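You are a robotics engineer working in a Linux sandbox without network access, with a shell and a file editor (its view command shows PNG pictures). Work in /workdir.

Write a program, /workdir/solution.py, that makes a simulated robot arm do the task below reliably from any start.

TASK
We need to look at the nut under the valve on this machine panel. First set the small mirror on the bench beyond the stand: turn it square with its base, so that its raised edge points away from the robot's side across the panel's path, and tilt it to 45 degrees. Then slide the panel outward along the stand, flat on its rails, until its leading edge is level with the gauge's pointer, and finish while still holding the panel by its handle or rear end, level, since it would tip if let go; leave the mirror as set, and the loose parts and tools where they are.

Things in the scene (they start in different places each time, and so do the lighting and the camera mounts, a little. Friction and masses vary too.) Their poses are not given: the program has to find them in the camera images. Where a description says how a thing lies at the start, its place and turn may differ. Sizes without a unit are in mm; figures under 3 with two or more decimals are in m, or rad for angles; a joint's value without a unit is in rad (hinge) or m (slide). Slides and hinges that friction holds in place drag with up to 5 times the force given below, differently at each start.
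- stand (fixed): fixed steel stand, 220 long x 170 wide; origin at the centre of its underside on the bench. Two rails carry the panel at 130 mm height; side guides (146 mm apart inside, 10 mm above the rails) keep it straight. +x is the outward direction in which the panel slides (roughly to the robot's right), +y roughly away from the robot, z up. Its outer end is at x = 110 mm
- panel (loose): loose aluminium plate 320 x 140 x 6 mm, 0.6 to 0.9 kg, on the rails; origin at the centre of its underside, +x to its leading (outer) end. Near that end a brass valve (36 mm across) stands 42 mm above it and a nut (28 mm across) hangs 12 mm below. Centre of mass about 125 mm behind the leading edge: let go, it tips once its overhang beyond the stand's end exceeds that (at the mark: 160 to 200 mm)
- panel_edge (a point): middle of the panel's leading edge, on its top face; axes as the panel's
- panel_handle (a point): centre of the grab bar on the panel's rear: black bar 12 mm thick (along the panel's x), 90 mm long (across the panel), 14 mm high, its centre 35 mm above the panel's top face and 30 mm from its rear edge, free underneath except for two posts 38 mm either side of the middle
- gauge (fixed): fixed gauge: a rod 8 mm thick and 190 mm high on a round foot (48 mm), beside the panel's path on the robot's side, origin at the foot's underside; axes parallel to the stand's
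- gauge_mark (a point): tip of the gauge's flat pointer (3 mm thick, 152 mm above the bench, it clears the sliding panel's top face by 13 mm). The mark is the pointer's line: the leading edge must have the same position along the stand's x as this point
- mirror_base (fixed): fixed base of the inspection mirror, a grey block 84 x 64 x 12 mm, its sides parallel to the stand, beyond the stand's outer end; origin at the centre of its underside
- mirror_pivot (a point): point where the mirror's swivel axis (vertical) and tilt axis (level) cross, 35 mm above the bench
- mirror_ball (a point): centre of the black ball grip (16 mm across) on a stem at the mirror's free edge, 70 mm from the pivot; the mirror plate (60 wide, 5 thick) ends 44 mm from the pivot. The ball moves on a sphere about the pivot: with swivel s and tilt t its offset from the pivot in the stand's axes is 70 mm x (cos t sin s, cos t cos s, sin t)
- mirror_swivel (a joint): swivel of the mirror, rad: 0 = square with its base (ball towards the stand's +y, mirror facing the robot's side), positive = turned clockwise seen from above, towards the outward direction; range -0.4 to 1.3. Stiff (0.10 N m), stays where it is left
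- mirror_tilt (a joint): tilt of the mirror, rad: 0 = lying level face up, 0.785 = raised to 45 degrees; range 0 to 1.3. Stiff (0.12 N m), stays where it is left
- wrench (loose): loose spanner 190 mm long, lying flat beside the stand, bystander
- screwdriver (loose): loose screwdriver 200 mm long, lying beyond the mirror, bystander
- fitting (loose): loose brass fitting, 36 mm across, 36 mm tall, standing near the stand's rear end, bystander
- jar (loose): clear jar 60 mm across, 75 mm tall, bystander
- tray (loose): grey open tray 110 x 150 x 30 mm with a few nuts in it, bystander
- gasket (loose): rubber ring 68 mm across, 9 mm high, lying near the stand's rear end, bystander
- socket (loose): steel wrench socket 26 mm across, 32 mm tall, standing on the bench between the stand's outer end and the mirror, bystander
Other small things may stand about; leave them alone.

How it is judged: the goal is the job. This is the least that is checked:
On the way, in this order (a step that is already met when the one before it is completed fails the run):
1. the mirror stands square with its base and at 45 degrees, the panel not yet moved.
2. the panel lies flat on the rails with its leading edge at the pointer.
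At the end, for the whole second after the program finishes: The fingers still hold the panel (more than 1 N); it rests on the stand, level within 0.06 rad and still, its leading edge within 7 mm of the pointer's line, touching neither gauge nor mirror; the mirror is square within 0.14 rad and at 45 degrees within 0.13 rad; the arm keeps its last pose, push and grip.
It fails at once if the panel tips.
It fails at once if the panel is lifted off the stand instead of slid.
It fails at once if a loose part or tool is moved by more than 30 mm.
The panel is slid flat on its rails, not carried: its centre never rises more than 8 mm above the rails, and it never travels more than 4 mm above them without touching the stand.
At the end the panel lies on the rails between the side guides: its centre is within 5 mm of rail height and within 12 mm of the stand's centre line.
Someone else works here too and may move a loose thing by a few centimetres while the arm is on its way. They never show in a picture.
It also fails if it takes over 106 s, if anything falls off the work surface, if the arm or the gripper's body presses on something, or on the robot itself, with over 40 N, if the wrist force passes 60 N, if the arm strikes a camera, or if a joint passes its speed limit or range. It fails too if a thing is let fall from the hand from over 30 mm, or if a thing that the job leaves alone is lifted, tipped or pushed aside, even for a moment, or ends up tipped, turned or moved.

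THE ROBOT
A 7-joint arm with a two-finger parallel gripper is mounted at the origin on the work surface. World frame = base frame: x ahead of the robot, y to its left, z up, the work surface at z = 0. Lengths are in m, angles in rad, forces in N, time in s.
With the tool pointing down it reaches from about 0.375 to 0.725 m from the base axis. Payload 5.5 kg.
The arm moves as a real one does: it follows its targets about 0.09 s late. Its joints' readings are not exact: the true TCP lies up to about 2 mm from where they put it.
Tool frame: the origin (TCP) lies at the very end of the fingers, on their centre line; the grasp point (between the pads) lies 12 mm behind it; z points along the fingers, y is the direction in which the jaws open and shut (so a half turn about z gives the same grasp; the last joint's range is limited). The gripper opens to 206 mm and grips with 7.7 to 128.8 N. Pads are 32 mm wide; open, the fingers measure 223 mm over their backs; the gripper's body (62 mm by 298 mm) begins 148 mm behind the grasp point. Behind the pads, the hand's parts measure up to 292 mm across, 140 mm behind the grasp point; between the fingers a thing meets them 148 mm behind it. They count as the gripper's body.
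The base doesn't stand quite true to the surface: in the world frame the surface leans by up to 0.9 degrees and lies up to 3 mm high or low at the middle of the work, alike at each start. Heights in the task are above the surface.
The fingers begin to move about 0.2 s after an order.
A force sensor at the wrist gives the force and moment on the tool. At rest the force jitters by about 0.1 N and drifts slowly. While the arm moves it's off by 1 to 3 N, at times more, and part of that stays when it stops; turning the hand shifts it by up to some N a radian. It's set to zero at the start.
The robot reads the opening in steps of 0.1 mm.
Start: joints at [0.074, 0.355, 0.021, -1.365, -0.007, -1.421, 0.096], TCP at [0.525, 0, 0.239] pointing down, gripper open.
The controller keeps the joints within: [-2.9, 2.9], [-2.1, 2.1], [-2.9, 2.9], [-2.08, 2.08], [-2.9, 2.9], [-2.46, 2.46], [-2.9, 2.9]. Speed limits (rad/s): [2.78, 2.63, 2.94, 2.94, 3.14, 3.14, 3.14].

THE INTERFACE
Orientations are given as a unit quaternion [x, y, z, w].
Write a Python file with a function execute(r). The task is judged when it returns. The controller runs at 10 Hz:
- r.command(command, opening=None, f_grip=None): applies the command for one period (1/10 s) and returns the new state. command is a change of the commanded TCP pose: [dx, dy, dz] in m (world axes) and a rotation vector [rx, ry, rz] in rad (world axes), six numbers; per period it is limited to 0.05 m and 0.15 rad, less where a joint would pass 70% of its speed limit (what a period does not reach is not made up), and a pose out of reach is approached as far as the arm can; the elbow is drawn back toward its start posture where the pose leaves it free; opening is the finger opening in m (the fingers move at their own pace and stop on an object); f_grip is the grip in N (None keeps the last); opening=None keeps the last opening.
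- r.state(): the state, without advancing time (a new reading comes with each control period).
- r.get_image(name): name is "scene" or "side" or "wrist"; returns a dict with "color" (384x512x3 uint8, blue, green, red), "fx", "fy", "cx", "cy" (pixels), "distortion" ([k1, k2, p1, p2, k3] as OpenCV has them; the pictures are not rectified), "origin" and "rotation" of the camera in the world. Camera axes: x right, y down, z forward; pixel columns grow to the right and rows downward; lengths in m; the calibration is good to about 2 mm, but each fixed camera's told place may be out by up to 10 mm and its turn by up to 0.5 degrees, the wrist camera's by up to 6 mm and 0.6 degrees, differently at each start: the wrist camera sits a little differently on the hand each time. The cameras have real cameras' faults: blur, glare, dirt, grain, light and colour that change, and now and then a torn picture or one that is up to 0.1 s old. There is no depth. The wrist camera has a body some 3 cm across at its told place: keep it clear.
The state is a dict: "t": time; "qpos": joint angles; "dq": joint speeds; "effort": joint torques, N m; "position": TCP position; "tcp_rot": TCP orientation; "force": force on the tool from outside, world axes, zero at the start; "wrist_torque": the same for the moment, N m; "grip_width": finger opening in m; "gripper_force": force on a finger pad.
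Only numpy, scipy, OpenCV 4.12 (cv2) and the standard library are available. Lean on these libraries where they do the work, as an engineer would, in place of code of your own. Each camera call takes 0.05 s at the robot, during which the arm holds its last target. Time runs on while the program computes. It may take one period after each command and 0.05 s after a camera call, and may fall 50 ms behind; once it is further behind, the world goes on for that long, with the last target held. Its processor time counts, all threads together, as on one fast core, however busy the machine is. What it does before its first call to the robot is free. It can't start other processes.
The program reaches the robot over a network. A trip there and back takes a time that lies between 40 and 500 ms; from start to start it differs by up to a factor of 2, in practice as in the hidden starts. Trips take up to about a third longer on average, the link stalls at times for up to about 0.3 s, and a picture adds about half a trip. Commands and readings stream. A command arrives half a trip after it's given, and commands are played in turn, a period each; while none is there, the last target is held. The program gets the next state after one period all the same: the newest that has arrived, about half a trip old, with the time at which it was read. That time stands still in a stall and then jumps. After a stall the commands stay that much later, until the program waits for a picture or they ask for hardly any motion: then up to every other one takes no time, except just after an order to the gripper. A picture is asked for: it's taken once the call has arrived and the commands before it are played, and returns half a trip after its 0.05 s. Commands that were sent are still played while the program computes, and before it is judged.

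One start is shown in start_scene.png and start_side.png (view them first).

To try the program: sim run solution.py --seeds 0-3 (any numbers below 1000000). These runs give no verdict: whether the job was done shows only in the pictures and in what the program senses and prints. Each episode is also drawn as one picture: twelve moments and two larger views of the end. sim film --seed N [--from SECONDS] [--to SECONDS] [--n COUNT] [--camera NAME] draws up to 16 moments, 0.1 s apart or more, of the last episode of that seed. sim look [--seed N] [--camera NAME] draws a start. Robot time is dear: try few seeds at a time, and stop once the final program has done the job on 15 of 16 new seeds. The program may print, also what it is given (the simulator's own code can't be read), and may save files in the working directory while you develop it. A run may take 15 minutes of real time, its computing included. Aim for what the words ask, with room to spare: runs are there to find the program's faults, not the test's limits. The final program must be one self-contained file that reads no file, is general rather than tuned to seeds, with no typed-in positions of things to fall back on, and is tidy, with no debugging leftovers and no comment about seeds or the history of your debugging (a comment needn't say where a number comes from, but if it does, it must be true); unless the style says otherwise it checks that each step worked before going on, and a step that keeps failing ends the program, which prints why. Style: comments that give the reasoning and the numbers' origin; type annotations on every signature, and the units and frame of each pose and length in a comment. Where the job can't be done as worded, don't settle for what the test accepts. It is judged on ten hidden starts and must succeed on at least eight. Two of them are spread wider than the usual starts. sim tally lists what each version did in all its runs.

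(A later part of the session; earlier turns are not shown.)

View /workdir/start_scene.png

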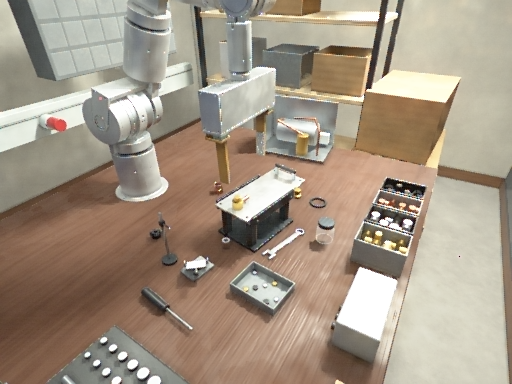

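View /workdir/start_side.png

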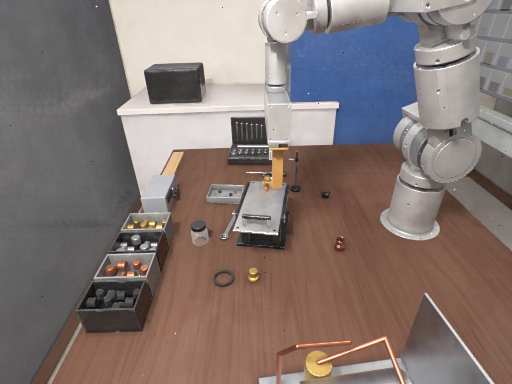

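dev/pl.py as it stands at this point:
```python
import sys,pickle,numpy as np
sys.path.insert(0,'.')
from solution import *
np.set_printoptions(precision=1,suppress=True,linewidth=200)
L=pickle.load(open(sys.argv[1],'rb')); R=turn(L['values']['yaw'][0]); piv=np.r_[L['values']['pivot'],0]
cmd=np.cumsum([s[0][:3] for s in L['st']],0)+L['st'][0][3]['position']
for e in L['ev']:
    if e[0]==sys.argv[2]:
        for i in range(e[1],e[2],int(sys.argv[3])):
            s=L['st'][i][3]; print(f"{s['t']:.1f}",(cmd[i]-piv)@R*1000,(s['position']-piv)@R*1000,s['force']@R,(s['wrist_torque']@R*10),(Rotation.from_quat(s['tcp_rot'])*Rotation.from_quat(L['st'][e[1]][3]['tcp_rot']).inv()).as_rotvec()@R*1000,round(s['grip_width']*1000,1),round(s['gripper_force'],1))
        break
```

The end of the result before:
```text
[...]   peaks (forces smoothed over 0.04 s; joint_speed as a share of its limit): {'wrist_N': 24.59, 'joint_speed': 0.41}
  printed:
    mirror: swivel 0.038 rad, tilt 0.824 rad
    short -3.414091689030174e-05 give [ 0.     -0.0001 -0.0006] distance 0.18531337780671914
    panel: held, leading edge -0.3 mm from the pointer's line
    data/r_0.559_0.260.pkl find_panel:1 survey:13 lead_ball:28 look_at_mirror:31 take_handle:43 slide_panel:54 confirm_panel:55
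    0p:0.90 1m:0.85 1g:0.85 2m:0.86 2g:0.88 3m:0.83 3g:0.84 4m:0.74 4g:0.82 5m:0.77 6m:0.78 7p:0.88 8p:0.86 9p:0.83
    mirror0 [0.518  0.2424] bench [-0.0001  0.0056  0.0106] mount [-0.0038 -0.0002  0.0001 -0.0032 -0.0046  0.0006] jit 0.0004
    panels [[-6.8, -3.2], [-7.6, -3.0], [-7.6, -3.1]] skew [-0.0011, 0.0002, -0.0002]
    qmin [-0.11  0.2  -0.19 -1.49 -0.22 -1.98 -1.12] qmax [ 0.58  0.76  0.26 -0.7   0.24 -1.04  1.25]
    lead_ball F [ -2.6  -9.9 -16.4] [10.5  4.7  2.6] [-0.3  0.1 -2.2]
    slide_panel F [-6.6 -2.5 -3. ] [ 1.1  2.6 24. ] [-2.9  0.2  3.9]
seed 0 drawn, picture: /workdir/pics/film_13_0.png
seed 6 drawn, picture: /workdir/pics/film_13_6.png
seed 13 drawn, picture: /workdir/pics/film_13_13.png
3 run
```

```bash
cd /workdir; python3 dev/pl.py data/r_0.580_0.078.pkl lead_ball 3 | tail -45;python3 dev/pl.py data/r_0.580_0.078.pkl slide_panel 2; python3 dev/pl.py data/r_0.486_0.006.pkl slide_panel 3; python3 -c "
import pickle,cv2,numpy as np
o=[]
for f in ('0.486_0.006','0.580_0.078','0.559_0.260'):
    L=pickle.load(open(f'data/r_{f}.pkl','rb')); print(L['sight'][-4:]); o.append(np.vstack([L['img'][-1]['color'],cv2.resize(L['extra'][0]['color'][160:288,130:301],(512,384),interpolation=cv2.INTER_CUBIC)]))
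cv2.imwrite('m.png',np.hstack(o))"
```

View /workdir/m.png

```text
18.2 [54.6 42.8 72.2] [ 57.8  43.2 182.2] [0.9 0.2 0.8] [-0.1  0.   0. ] [  83.8 -187.2  487.7] 50.0 0.0
18.5 [54.5 42.8 49.7] [ 59.3  42.4 133.2] [-0.8  0.3  0.4] [-0.   0.1 -0. ] [  83.4 -187.   484.9] 50.0 0.0
18.8 [54.5 42.8 45.2] [58.5 42.4 90.8] [-0.2 -0.3  0.2] [-0.1 -0.1  0.1] [  82.8 -185.9  486.2] 50.0 0.0
19.0 [54.5 42.8 45.2] [56.6 42.8 73.1] [ 0.2 -0.   0. ] [-0.1  0.   0.1] [  81.4 -183.8  489. ] 50.0 0.0
19.4 [54.5 42.8 45.2] [54.4 43.1 46.9] [ 0.3 -0.  -0.4] [-0.  -0.1  0.1] [  80.3 -182.1  492.4] 50.0 0.0
19.7 [54.5 42.8 45.2] [54.3 43.3 45.7] [ 0.4 -0.1  0.2] [ 0.  -0.   0.1] [  80.9 -182.2  492.5] 50.0 0.0
19.9 [54.5 42.8 45.2] [54.2 42.9 45.5] [ 0.3 -0.   0.2] [-0.1  0.   0.1] [  80.2 -181.9  491.8] 50.0 0.0
20.3 [54.5 42.8 45.2] [53.1 43.4 45.2] [ 0.  -0.1  0.2] [-0.  0.  0.] [  80.1 -181.5  493.7] 50.0 0.0
20.6 [54.5 42.8 45.2] [53.5 43.1 44.9] [-1.7  0.1  1. ] [1.1 6.5 0.2] [  79.7 -181.4  493.5] 14.9 20.0
20.9 [54.4 42.8 45.3] [53.8 43.  44.8] [-3.7 -0.8  1.8] [-1.7 11.7  0. ] [  79.8 -180.8  492.3] 14.9 20.0
21.2 [53.  44.1 46.3] [54.  42.8 44.7] [-4.7 -0.8  2.5] [-2.4 15.  -0.4] [  79.4 -181.1  492.3] 14.9 20.0
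21.5 [49.9 46.6 48.4] [54.1 42.8 44.7] [-4.6 -0.6  3.8] [-1.7 14.5 -0.5] [  79.2 -181.1  492.3] 14.9 20.0
21.8 [45.  49.8 51.5] [53.8 43.4 44.6] [-5.  -5.   3.8] [-14.6  15.2  -0.8] [  80.4 -181.2  505.4] 14.9 20.0
22.1 [38.7 52.9 55.2] [51.8 45.5 45. ] [-5.4 -7.1 -3.5] [-19.9  15.9  -0.2] [  85.4 -180.4  539.3] 14.9 20.0
22.4 [31.2 55.3 59.3] [47.7 47.7 48.2] [ 0.9  0.5 -9.9] [ 1.6 -1.6 -1.2] [  91.7 -177.3  621.6] 14.9 20.0
22.7 [23.4 56.5 63.4] [42.  50.7 52.6] [ -1.9  -3.6 -12.4] [-9.4  3.6 -0.6] [  99.7 -173.   704.6] 14.9 20.0
23.0 [16.  56.3 67.2] [33.9 54.  57.8] [ -2.6  -8.5 -15.4] [-23.9   8.3   0.1] [ 112.4 -166.7  837.2] 14.9 20.0
23.3 [ 9.6 55.2 70.4] [27.4 55.6 61.9] [ -5.6 -15.  -21.2] [-41.5  14.9  -0. ] [ 122.6 -160.6  942.2] 14.9 20.0
23.6 [ 4.8 53.7 72.9] [20.3 55.8 66.5] [ -3.2 -12.6 -21.2] [-36.7   8.9  -0.2] [ 135.9 -154.  1078.9] 14.9 20.0
23.9 [ 1.6 52.4 74.6] [15.9 54.9 69.6] [ -2.3 -11.6 -21.8] [-32.1   5.6  -0.3] [ 145.3 -149.2 1174. ] 14.9 20.0
24.1 [ 0.2 51.6 75.3] [13.  53.9 71.9] [ -1.3 -10.2 -21.9] [-29.1   4.2  -0.7] [ 151.7 -145.7 1239.3] 14.9 20.0
24.5 [ 0.1 51.6 75.4] [ 7.8 51.9 75.1] [ -0.   -9.  -21.5] [-23.2  -1.   -0.4] [ 160.  -140.3 1339.4] 14.9 20.0
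24.8 [ 0.1 51.6 75.4] [ 4.8 51.7 75.9] [  2.1 -10.7 -23.5] [-28.6  -6.5   0.5] [ 163.  -137.8 1380. ] 14.9 20.0
25.1 [ 0.1 51.6 75.4] [ 3.8 50.6 76.3] [ 4.2  3.1 -9.3] [ 10.7 -13.2   0.8] [ 162.8 -136.9 1394.2] 14.9 20.0
25.4 [ 0.1 51.6 75.4] [ 2.8 50.3 77.1] [  4.7  -3.3 -16.9] [ -8.2 -14.8   1.5] [ 163.  -137.9 1395. ] 14.9 20.0
25.7 [ 0.1 51.6 75.4] [ 2.7 49.9 77.7] [  3.7  -8.2 -22.9] [-22.1 -11.9   1. ] [ 163.3 -138.2 1394.7] 14.9 20.0
25.9 [-0.6 52.1 74.8] [ 2.5 49.7 78.2] [  3.  -10.8 -26.3] [-29.7  -9.2   0.7] [ 163.6 -138.4 1394.5] 14.9 20.0
26.3 [-2.5 53.5 73.3] [ 2.5 49.6 78.4] [  2.6 -12.7 -26.4] [-35.4  -7.6   0.5] [ 163.9 -138.6 1394.4] 14.9 20.0
26.6 [-2.7 53.6 73.1] [ 2.4 49.7 78.3] [  2.3 -13.2 -25.5] [-37.2  -7.2   0.4] [ 164.1 -138.6 1396.6] 14.9 20.0
26.9 [-2.7 53.6 73.1] [ 1.5 50.3 77.8] [  2.3 -15.8 -15.5] [-45.3  -6.3  -0. ] [ 166.  -136.9 1419.1] 14.9 20.0
27.2 [-2.7 53.6 73.1] [ 0.2 51.2 77.2] [  2.1 -19.   -9.1] [-54.5  -5.7   0.2] [ 167.8 -135.2 1445.3] 14.9 20.0
27.5 [-2.7 53.8 73. ] [ 0.3 51.2 77.2] [  1.4 -19.2  -9.5] [-55.5  -3.9   0.1] [ 167.6 -135.4 1445.6] 14.9 20.0
27.8 [-3.  54.7 72. ] [ 0.3 51.2 77.2] [  1.3 -19.7  -9.5] [-56.3  -3.8   0.1] [ 167.7 -135.4 1445.6] 14.9 20.0
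28.1 [-3.  54.7 72. ] [ 0.3 51.3 77.1] [  1.2 -19.8  -9.6] [-56.7  -3.8   0. ] [ 167.8 -135.5 1445.6] 14.9 20.0
28.4 [-3.  54.7 72. ] [ 0.2 51.9 76.5] [  1.7 -19.1  -8.8] [-55.1  -5.4  -0.2] [ 168.  -135.3 1449.3] 14.9 20.0
28.7 [-3.  54.7 72. ] [ 0.1 52.3 76.1] [  2.2 -19.   -9. ] [-54.6  -5.7  -0.1] [ 168.1 -135.2 1451.1] 14.9 20.0
28.9 [-2.2 53.9 72.8] [ 0.2 52.3 76.1] [  2.2 -19.1  -9. ] [-54.8  -5.9  -0.1] [ 168.1 -135.3 1451.1] 14.9 20.0
29.4 [ 0.1 51.8 75.2] [ 0.2 52.3 76.1] [  2.  -19.5  -9.1] [-56.   -5.5  -0.1] [ 168.2 -135.4 1451.1] 14.9 20.0
29.6 [ 0.3 51.5 75.4] [ 0.2 52.3 76.1] [  1.9 -19.5 -10. ] [-56.4  -5.3  -0.1] [ 168.3 -135.4 1450.4] 14.9 20.0
29.9 [ 0.3 51.5 75.4] [ 1.  51.5 76.7] [ -0.2 -14.3 -18. ] [-39.5  -0.4   1.4] [ 167.2 -136.8 1418.1] 14.9 20.0
30.2 [ 0.3 51.5 75.4] [ 1.9 50.8 77.1] [  0.4  -9.5 -23.4] [-26.2  -1.9   1.7] [ 165.7 -138.3 1395. ] 14.9 20.0
30.5 [ 0.3 51.5 75.4] [ 1.6 54.3 79.2] [-0.4  0.1  0.1] [-0.2  0.1 -0.1] [ 170.2 -143.  1392.1] 48.6 0.0
30.8 [  0.3  51.5 107.3] [ 0.9 54.  78.7] [-0.1 -0.2 -0. ] [-0.1  0.1 -0. ] [ 169.6 -142.2 1391.6] 50.0 0.0
31.1 [  0.3  51.5 176.6] [ 0.5 53.1 76.5] [-0.2 -0.4 -0.1] [-0.2 -0.1 -0.2] [ 167.6 -138.9 1391. ] 50.0 0.0
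31.4 [  0.3  51.5 226.2] [-0.2 47.9 77.5] [-0.4 -0.9 -2.2] [-0.5  0.3 -0.2] [ 159.4 -129.6 1391.1] 50.0 0.0
46.9 [-414.1   -4.8  159.9] [-414.3   -4.1  160.4] [-0.1 -0.6  0.1] [-2.3  0.3 -0.6] [0. 0. 0.] 11.9 20.0
47.2 [-413.5   -4.8  159.9] [-414.3   -4.1  160.3] [ 0.2 -0.9  0.1] [-2.3  0.1 -0.7] [ 0. -0. -0.] 11.8 40.0
47.4 [-412.2   -4.8  159.9] [-414.3   -4.1  160.3] [ 0.1 -0.8 -0.2] [-2.3  0.  -0.7] [ 0. -0. -0.] 11.8 40.0
47.5 [-410.4   -4.8  159.9] [-414.3   -4.1  160.3] [ 0.2 -0.8 -0. ] [-2.4 -0.1 -0.8] [ 0.  0. -0.] 11.8 40.0
47.8 [-408.    -4.8  159.9] [-414.2   -4.1  160.3] [-1.  -0.1 -0.3] [-0.8  3.6 -0.8] [-0.1  0.3  0.4] 11.8 40.0
47.9 [-405.    -4.8  159.8] [-414.    -4.1  160.4] [-0.7 -0.2 -2.3] [-0.7  2.6 -0.7] [-0.1  0.2  0.9] 11.8 40.0
48.2 [-401.5   -4.8  159.8] [-413.3   -4.2  160.3] [-1.1 -0.8  2.8] [-1.   4.1 -0.7] [-0.3  0.   2.9] 11.8 40.0
48.4 [-397.4   -4.8  159.8] [-412.8   -4.4  160.2] [-4.7 -0.1 20.8] [ 0.7 13.1 -0.4] [-0.8 -0.2  4.7] 11.8 40.0
48.6 [-392.9   -4.8  160. ] [-411.8   -4.5  160.1] [-5.7  0.7 25. ] [ 2.6 14.8 -0.1] [-1.3 -0.2  5.6] 11.8 40.0
48.8 [-387.9   -4.8  160.1] [-408.5   -5.1  160.1] [-4.7  0.5 24.1] [ 4.1 14.4  0.4] [-2.6 -1.2  5.4] 11.8 40.0
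48.9 [-382.6   -4.8  160.3] [-405.8   -5.   160.2] [-5.2  0.1 24.3] [ 2.5 15.8 -0. ] [-2.5 -0.9  5.3] 11.8 40.0
49.2 [-376.8   -4.8  160.4] [-400.3   -5.1  160.2] [-5.1  0.1 23.6] [ 2.8 15.5  0.1] [-2.6 -0.9  5.3] 11.8 40.0
49.4 [-370.7   -4.8  160.5] [-395.9   -5.2  160.1] [-4.6  0.2 21.5] [ 3.2 14.8 -0. ] [-3.  -1.1  5.3] 11.8 40.0
49.6 [-364.4   -4.8  160.7] [-390.5   -5.3  160.1] [-4.4  0.2 19.4] [ 3.6 13.9  0. ] [-3.4 -1.3  5.3] 11.8 40.0
49.8 [-357.8   -4.8  160.7] [-385.5   -5.4  160.1] [-4.4 -0.1 17.9] [ 3.8 13.1  0. ] [-3.8 -1.4  5.2] 11.8 40.0
49.9 [-351.    -4.8  160.8] [-381.9   -5.5  160. ] [-3.8  0.2 16.2] [ 4.1 12.4  0.2] [-4.1 -1.6  5.2] 11.8 40.0
50.2 [-344.2   -4.8  160.9] [-373.2   -5.7  160. ] [-3.4  0.  13.3] [ 4.6 11.2  0.2] [-4.7 -1.8  5.1] 11.8 40.0
50.4 [-337.2   -4.8  160.9] [-367.    -5.8  159.9] [-3.4  0.2 11.8] [ 4.9 10.4  0.3] [-5.1 -1.9  5. ] 11.8 40.0
50.6 [-330.3   -4.8  160.9] [-361.7   -5.9  159.9] [-2.9  0.5 10.9] [5.1 9.6 0.2] [-5.3 -2.   5. ] 11.8 40.0
50.8 [-323.4   -4.8  161. ] [-354.9   -6.   159.8] [-2.6  0.   9. ] [5.4 8.9 0. ] [-5.7 -2.1  4.9] 11.8 40.0
50.9 [-316.5   -4.8  160.9] [-348.5   -6.1  159.8] [-2.4 -0.   7.7] [5.7 8.1 0. ] [-6.  -2.2  4.8] 11.8 40.0
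51.2 [-309.9   -4.8  160.9] [-340.7   -6.1  159.7] [-2.6  0.1  6.6] [ 5.7  7.3 -0.1] [-6.3 -2.3  4.6] 11.8 40.0
51.3 [-303.4   -4.8  160.9] [-336.3   -6.2  159.7] [-1.6 -0.   5.5] [ 5.8  6.9 -0.1] [-6.4 -2.3  4.6] 11.8 40.0
51.6 [-297.2   -4.8  160.9] [-326.7   -6.2  159.6] [-1.9  0.3  4.5] [6.1 6.5 0.2] [-6.7 -2.3  4.6] 11.8 40.0
51.8 [-291.2   -4.8  160.8] [-318.2   -5.8  159.9] [-1.1  0.3 -1.3] [3.3 4.6 0.3] [-4.7 -1.5  2.2] 11.8 40.0
52.0 [-285.7   -4.8  160.7] [-310.3   -5.   160.9] [-0.9 -0.2 -2.6] [ 1.4  6.2 -0.1] [-2.2 -0.7 -0.3] 11.8 40.0
52.1 [-280.5   -4.8  160.6] [-307.    -4.7  161.1] [-1.4 -0.  -2.4] [ 0.8  6.8 -0.1] [-1.5 -0.4 -0.6] 11.8 40.0
52.4 [-275.7   -4.8  160.5] [-297.1   -4.5  161.2] [-0.8 -0.5 -2.9] [ 0.4  7.1 -0.1] [-0.8 -0.3 -0.6] 11.8 40.0
52.6 [-271.4   -4.8  160.4] [-291.4   -4.4  161.2] [-0.8 -0.1 -2.7] [ 0.3  7.3 -0.1] [-0.6 -0.3 -0.6] 11.8 40.0
52.8 [-267.7   -4.8  160.3] [-285.8   -4.4  161.1] [-0.8 -0.2 -2.9] [ 0.3  7.5 -0.2] [-0.6 -0.3 -0.6] 11.8 40.0
53.0 [-264.4   -4.8  160.2] [-280.8   -4.4  161. ] [-0.9  0.3 -2.9] [ 0.3  7.6 -0.1] [-0.5 -0.3 -0.6] 11.8 40.0
53.2 [-261.7   -4.8  160. ] [-276.6   -4.4  160.9] [-0.9  0.1 -2.9] [ 0.3  7.6 -0.1] [-0.5 -0.3 -0.6] 11.8 40.0
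53.3 [-259.6   -4.8  159.9] [-273.1   -4.4  160.8] [-0.9 -0.2 -2.2] [ 0.3  7.5 -0.1] [-0.5 -0.3 -0.7] 11.8 40.0
53.6 [-258.1   -4.8  159.8] [-267.6   -4.4  160.7] [-0.8 -0.4 -1.5] [ 0.1  7.5 -0.1] [-0.5 -0.3 -0.7] 11.8 40.0
53.7 [-257.1   -4.8  159.7] [-265.6   -4.4  160.6] [-0.9 -0.5 -1.6] [ 0.1  7.5 -0.1] [-0.5 -0.3 -0.7] 11.8 40.0
54.0 [-256.8   -4.8  159.7] [-262.2   -4.4  160.5] [-0.9  0.1 -2. ] [ 0.3  7.7 -0.2] [-0.5 -0.3 -0.7] 11.8 40.0
54.2 [-256.8   -4.8  159.6] [-259.6   -4.4  160.4] [-1.2 -0.2 -1.6] [ 0.3  7.6 -0.1] [-0.5 -0.3 -0.7] 11.8 40.0
54.3 [-256.8   -4.8  159.5] [-258.4   -4.4  160.3] [-1.2 -0.2 -1.4] [ 0.3  7.7 -0.2] [-0.5 -0.3 -0.7] 11.8 40.0
54.6 [-256.8   -4.8  159.4] [-257.    -4.4  160.2] [-1.  -0.3 -1.1] [ 0.2  7.5 -0.2] [-0.4 -0.3 -0.9] 11.8 40.0
54.8 [-256.8   -4.8  159.3] [-256.5   -4.4  160.1] [-1.   0.2 -0.6] [0.8 7.4 0.2] [-0.4 -0.3 -1.4] 11.8 40.0
54.9 [-256.8   -4.8  159.2] [-256.5   -4.4  160.1] [-1.   0.2 -0.5] [0.8 7.3 0.2] [-0.4 -0.3 -1.4] 11.8 40.0
55.2 [-256.8   -4.8  159.1] [-256.4   -4.5  159.8] [-0.9  0.3 -0. ] [1.3 7.  0.3] [-0.5 -0.3 -1.6] 11.8 40.0
55.4 [-256.8   -4.8  159. ] [-256.    -4.6  159.8] [-0.9  0.6  0.2] [2.2 6.5 0.5] [-0.8 -0.4 -2.3] 11.8 40.0
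55.6 [-256.8   -4.8  159. ] [-255.9   -4.6  159.6] [0.2 0.1 0.5] [0.8 3.6 0. ] [-0.7 -0.3 -2.3] 11.8 40.0
55.7 [-256.8   -4.8  158.9] [-256.2   -4.6  159.5] [1.1 0.3 0.4] [ 1.  -0.6  0. ] [-0.8 -0.1 -1.9] 11.8 40.0
56.0 [-256.8   -4.8  158.8] [-257.1   -4.7  159.4] [ 1.3 -0.4  1.6] [ 0.7 -2.  -0.2] [-1.1  0.6 -1.2] 11.8 40.0
56.2 [-256.8   -4.8  158.8] [-257.2   -4.5  159.5] [ 0.3 -0.9  1.6] [-1.7  0.8 -1.4] [-0.5  0.5 -1. ] 11.8 40.0
56.4 [-256.8   -4.8  158.7] [-257.2   -4.5  159.5] [-0.4 -1.4  1.6] [-3.5  2.8 -1.5] [-0.3  0.3 -0.7] 11.8 40.0
43.3 [-434.9   20.   160.3] [-435.1   20.4  160.7] [-0.7  0.9 -1.3] [3.3 2.1 1.4] [0. 0. 0.] 11.8 40.0
43.6 [-433.7   20.   160.2] [-435.1   20.4  160.7] [-0.8  0.8 -1.2] [3.2 2.5 1.4] [-0.1 -0.1 -0.1] 11.8 40.0
43.9 [-431.2   20.   160.2] [-434.9   20.3  160.7] [-1.   0.5 -1.1] [2.4 3.4 1. ] [-0.2 -0.  -0.1] 11.8 40.0
44.2 [-427.3   20.   160.1] [-433.9   20.5  160.8] [-1.1  0.1 -2.7] [ 0.5  2.8 -0.4] [-0.2 -0.1  0.3] 11.8 40.0
44.5 [-422.1   20.   160. ] [-432.3   20.3  160.6] [-4.9  1.2 17.1] [ 3.9 13.9 -0.2] [-0.9 -0.5  3.6] 11.8 40.0
44.8 [-415.8   20.   160.2] [-429.2   20.   160.5] [-6.3  0.8 24.8] [ 4.1 18.   0.1] [-1.9 -0.8  5.8] 11.8 40.0
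45.1 [-408.4   20.   160.4] [-423.9   19.8  160.5] [-6.1  0.3 24.9] [ 3.1 18.5 -0.1] [-2.5 -1.   5.8] 11.8 40.0
45.3 [-400.1   20.   160.7] [-418.4   19.6  160.5] [-6.   0.5 22.4] [ 3.6 17.6  0. ] [-2.9 -1.3  5.8] 11.8 40.0
45.6 [-391.    20.   160.8] [-411.3   19.4  160.5] [-4.8  0.1 19. ] [ 4.3 15.9  0.1] [-3.5 -1.6  5.8] 11.8 40.0
46.0 [-381.3   20.   160.9] [-401.2   19.1  160.4] [-4.4  0.4 15. ] [ 4.8 13.8  0.1] [-4.4 -2.1  5.6] 11.8 40.0
46.3 [-371.1   20.   161. ] [-391.4   18.9  160.4] [-3.7  0.5 12. ] [ 5.5 12.1  0.3] [-5.  -2.3  5.7] 11.8 40.0
46.6 [-360.8   20.   161. ] [-382.3   18.8  160.3] [-3.7  0.3 10.7] [ 5.9 11.   0.2] [-5.4 -2.5  5.7] 11.8 40.0
46.8 [-350.3   20.   161. ] [-373.5   18.7  160.3] [-2.9  0.2  8.8] [6.1 9.9 0.1] [-5.8 -2.6  5.7] 11.8 40.0
47.2 [-340.   20.  161.] [-360.3   18.6  160.2] [-2.5  0.   6.9] [ 6.2  8.4 -0. ] [-6.2 -2.7  5.6] 11.8 40.0
47.5 [-330.   20.  161.] [-350.1   18.5  160.1] [-1.9  0.2  6.2] [ 6.6  7.7 -0. ] [-6.4 -2.7  5.6] 11.8 40.0
47.8 [-320.4   20.   160.9] [-339.6   18.5  160.1] [-2.3  0.2  5.7] [6.8 7.7 0.4] [-6.6 -2.6  5.7] 11.8 40.0
48.1 [-311.6   20.   160.8] [-330.2   18.5  160. ] [-2.3  0.   5. ] [6.9 7.8 0.7] [-6.7 -2.5  5.9] 11.8 40.0
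48.3 [-303.6   20.   160.8] [-322.4   18.6  160. ] [-2.2  0.5  5.7] [7.  7.8 0.7] [-6.7 -2.4  6. ] 11.8 40.0
48.7 [-296.5   20.   160.7] [-312.6   18.6  159.9] [-2.5  0.3  5.8] [7.1 7.8 0.7] [-6.8 -2.3  6. ] 11.8 40.0
49.0 [-290.5   20.1  160.6] [-304.3   18.7  159.9] [-2.2  0.5  6. ] [7.  7.8 0.6] [-6.8 -2.2  6. ] 11.8 40.0
49.3 [-285.8   20.1  160.6] [-297.2   18.7  159.8] [-2.5  0.3  6.5] [7.  7.8 0.6] [-6.8 -2.   6. ] 11.8 40.0
49.6 [-282.3   20.1  160.5] [-291.5   18.8  159.8] [-3.   0.2  7. ] [6.9 8.  0.5] [-6.7 -2.   6. ] 11.8 40.0
49.9 [-280.3   20.1  160.4] [-287.2   18.8  159.7] [-2.4  0.3  7.6] [6.9 8.2 0.5] [-6.7 -1.9  6. ] 11.8 40.0
50.1 [-279.5   20.1  160.4] [-284.3   18.9  159.7] [-2.8  0.3  7.7] [6.9 8.5 0.5] [-6.6 -1.7  5.9] 11.8 40.0
50.5 [-279.5   20.1  160.4] [-282.    18.9  159.7] [-2.9  0.2  7.6] [7.1 8.6 0.6] [-6.5 -1.6  5.3] 11.8 40.0
50.7 [-279.5   20.1  160.4] [-281.    18.9  159.7] [-3.   0.5  7.3] [7.8 8.3 0.9] [-6.5 -1.6  4.1] 11.8 40.0
51.1 [-279.5   20.1  160.3] [-280.4   18.8  159.7] [-2.6  0.7  6.7] [8.2 8.1 1. ] [-6.4 -1.5  2.9] 11.8 40.0
51.4 [-279.5   20.1  160.3] [-279.9   18.7  159.7] [-2.6  0.8  6.5] [8.2 7.8 1.1] [-6.4 -1.5  2. ] 11.8 40.0
51.6 [-279.5   20.1  160.2] [-279.6   18.7  159.7] [-2.8  0.8  6.9] [8.2 8.  1. ] [-6.4 -1.5  1.3] 11.8 40.0
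52.0 [-279.5   20.1  160.2] [-279.3   18.6  159.7] [-2.7  0.9  7.2] [8.  8.1 1. ] [-6.4 -1.5  0.7] 11.8 40.0
52.3 [-279.5   20.1  160.1] [-279.    18.6  159.7] [-2.5  0.7  6.8] [8.  8.1 1. ] [-6.4 -1.5  0.1] 11.8 40.0
52.6 [-279.6   20.1  160.1] [-279.    18.6  159.7] [0.4 1.2 8. ] [ 9.6 -0.4  1.3] [-6.4 -1.1  0. ] 11.8 40.0
[(9, 'panel_outline', (0.35349467396736145, 0.4, array([ 0.48810244,  0.00671564, -1.75445847, -0.0024914 ]))), (10, 'panel_outline', (0.2438356876373291, 0.375, array([ 4.66266558e-01, -9.38386308e-02, -1.75558540e+00,  2.40544728e-04]))), (11, 'panel_outline', (0.2454407662153244, 0.375, array([ 4.66242883e-01, -9.38705939e-02, -1.75558772e+00,  1.84424378e-04]))), (12, 'panel_outline', (0.2462211400270462, 0.375, array([ 4.66208064e-01, -9.37869718e-02, -1.75560498e+00, -2.42643647e-04])))]
[(6, 'mirror_outline', (0.5132174529135227, 1.0, array([ 0.57524061, -0.20559529, -1.61898148,  0.04139412,  0.78854887]))), (7, 'panel_outline', (0.8198555111885071, 0.95, array([ 5.81501345e-01,  7.98334805e-02, -1.61301836e+00,  5.51384042e-05]))), (8, 'panel_outline', (0.357235312461853, 0.4125, array([ 5.82363249e-01,  7.93013530e-02, -1.61282380e+00,  1.36959114e-03]))), (9, 'panel_outline', (0.27752822637557983, 0.325, array([ 0.57554065, -0.07840229, -1.61239371,  0.0019964 ])))]
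[(6, 'mirror_outline', (0.776179164648056, 1.0, array([ 0.52295239, -0.03610948, -1.6618892 ,  0.04100285,  0.82097652]))), (7, 'panel_outline', (0.8405454754829407, 0.95, array([ 5.56325277e-01,  2.67369549e-01, -1.66073468e+00, -7.19988335e-05]))), (8, 'panel_outline', (0.3558405637741089, 0.4125, array([ 5.56263646e-01,  2.67596028e-01, -1.66080636e+00, -6.02138273e-04]))), (9, 'panel_outline', (0.26077571511268616, 0.3125, array([ 5.39232104e-01,  8.33360817e-02, -1.66077605e+00,  6.26296663e-04])))]
```

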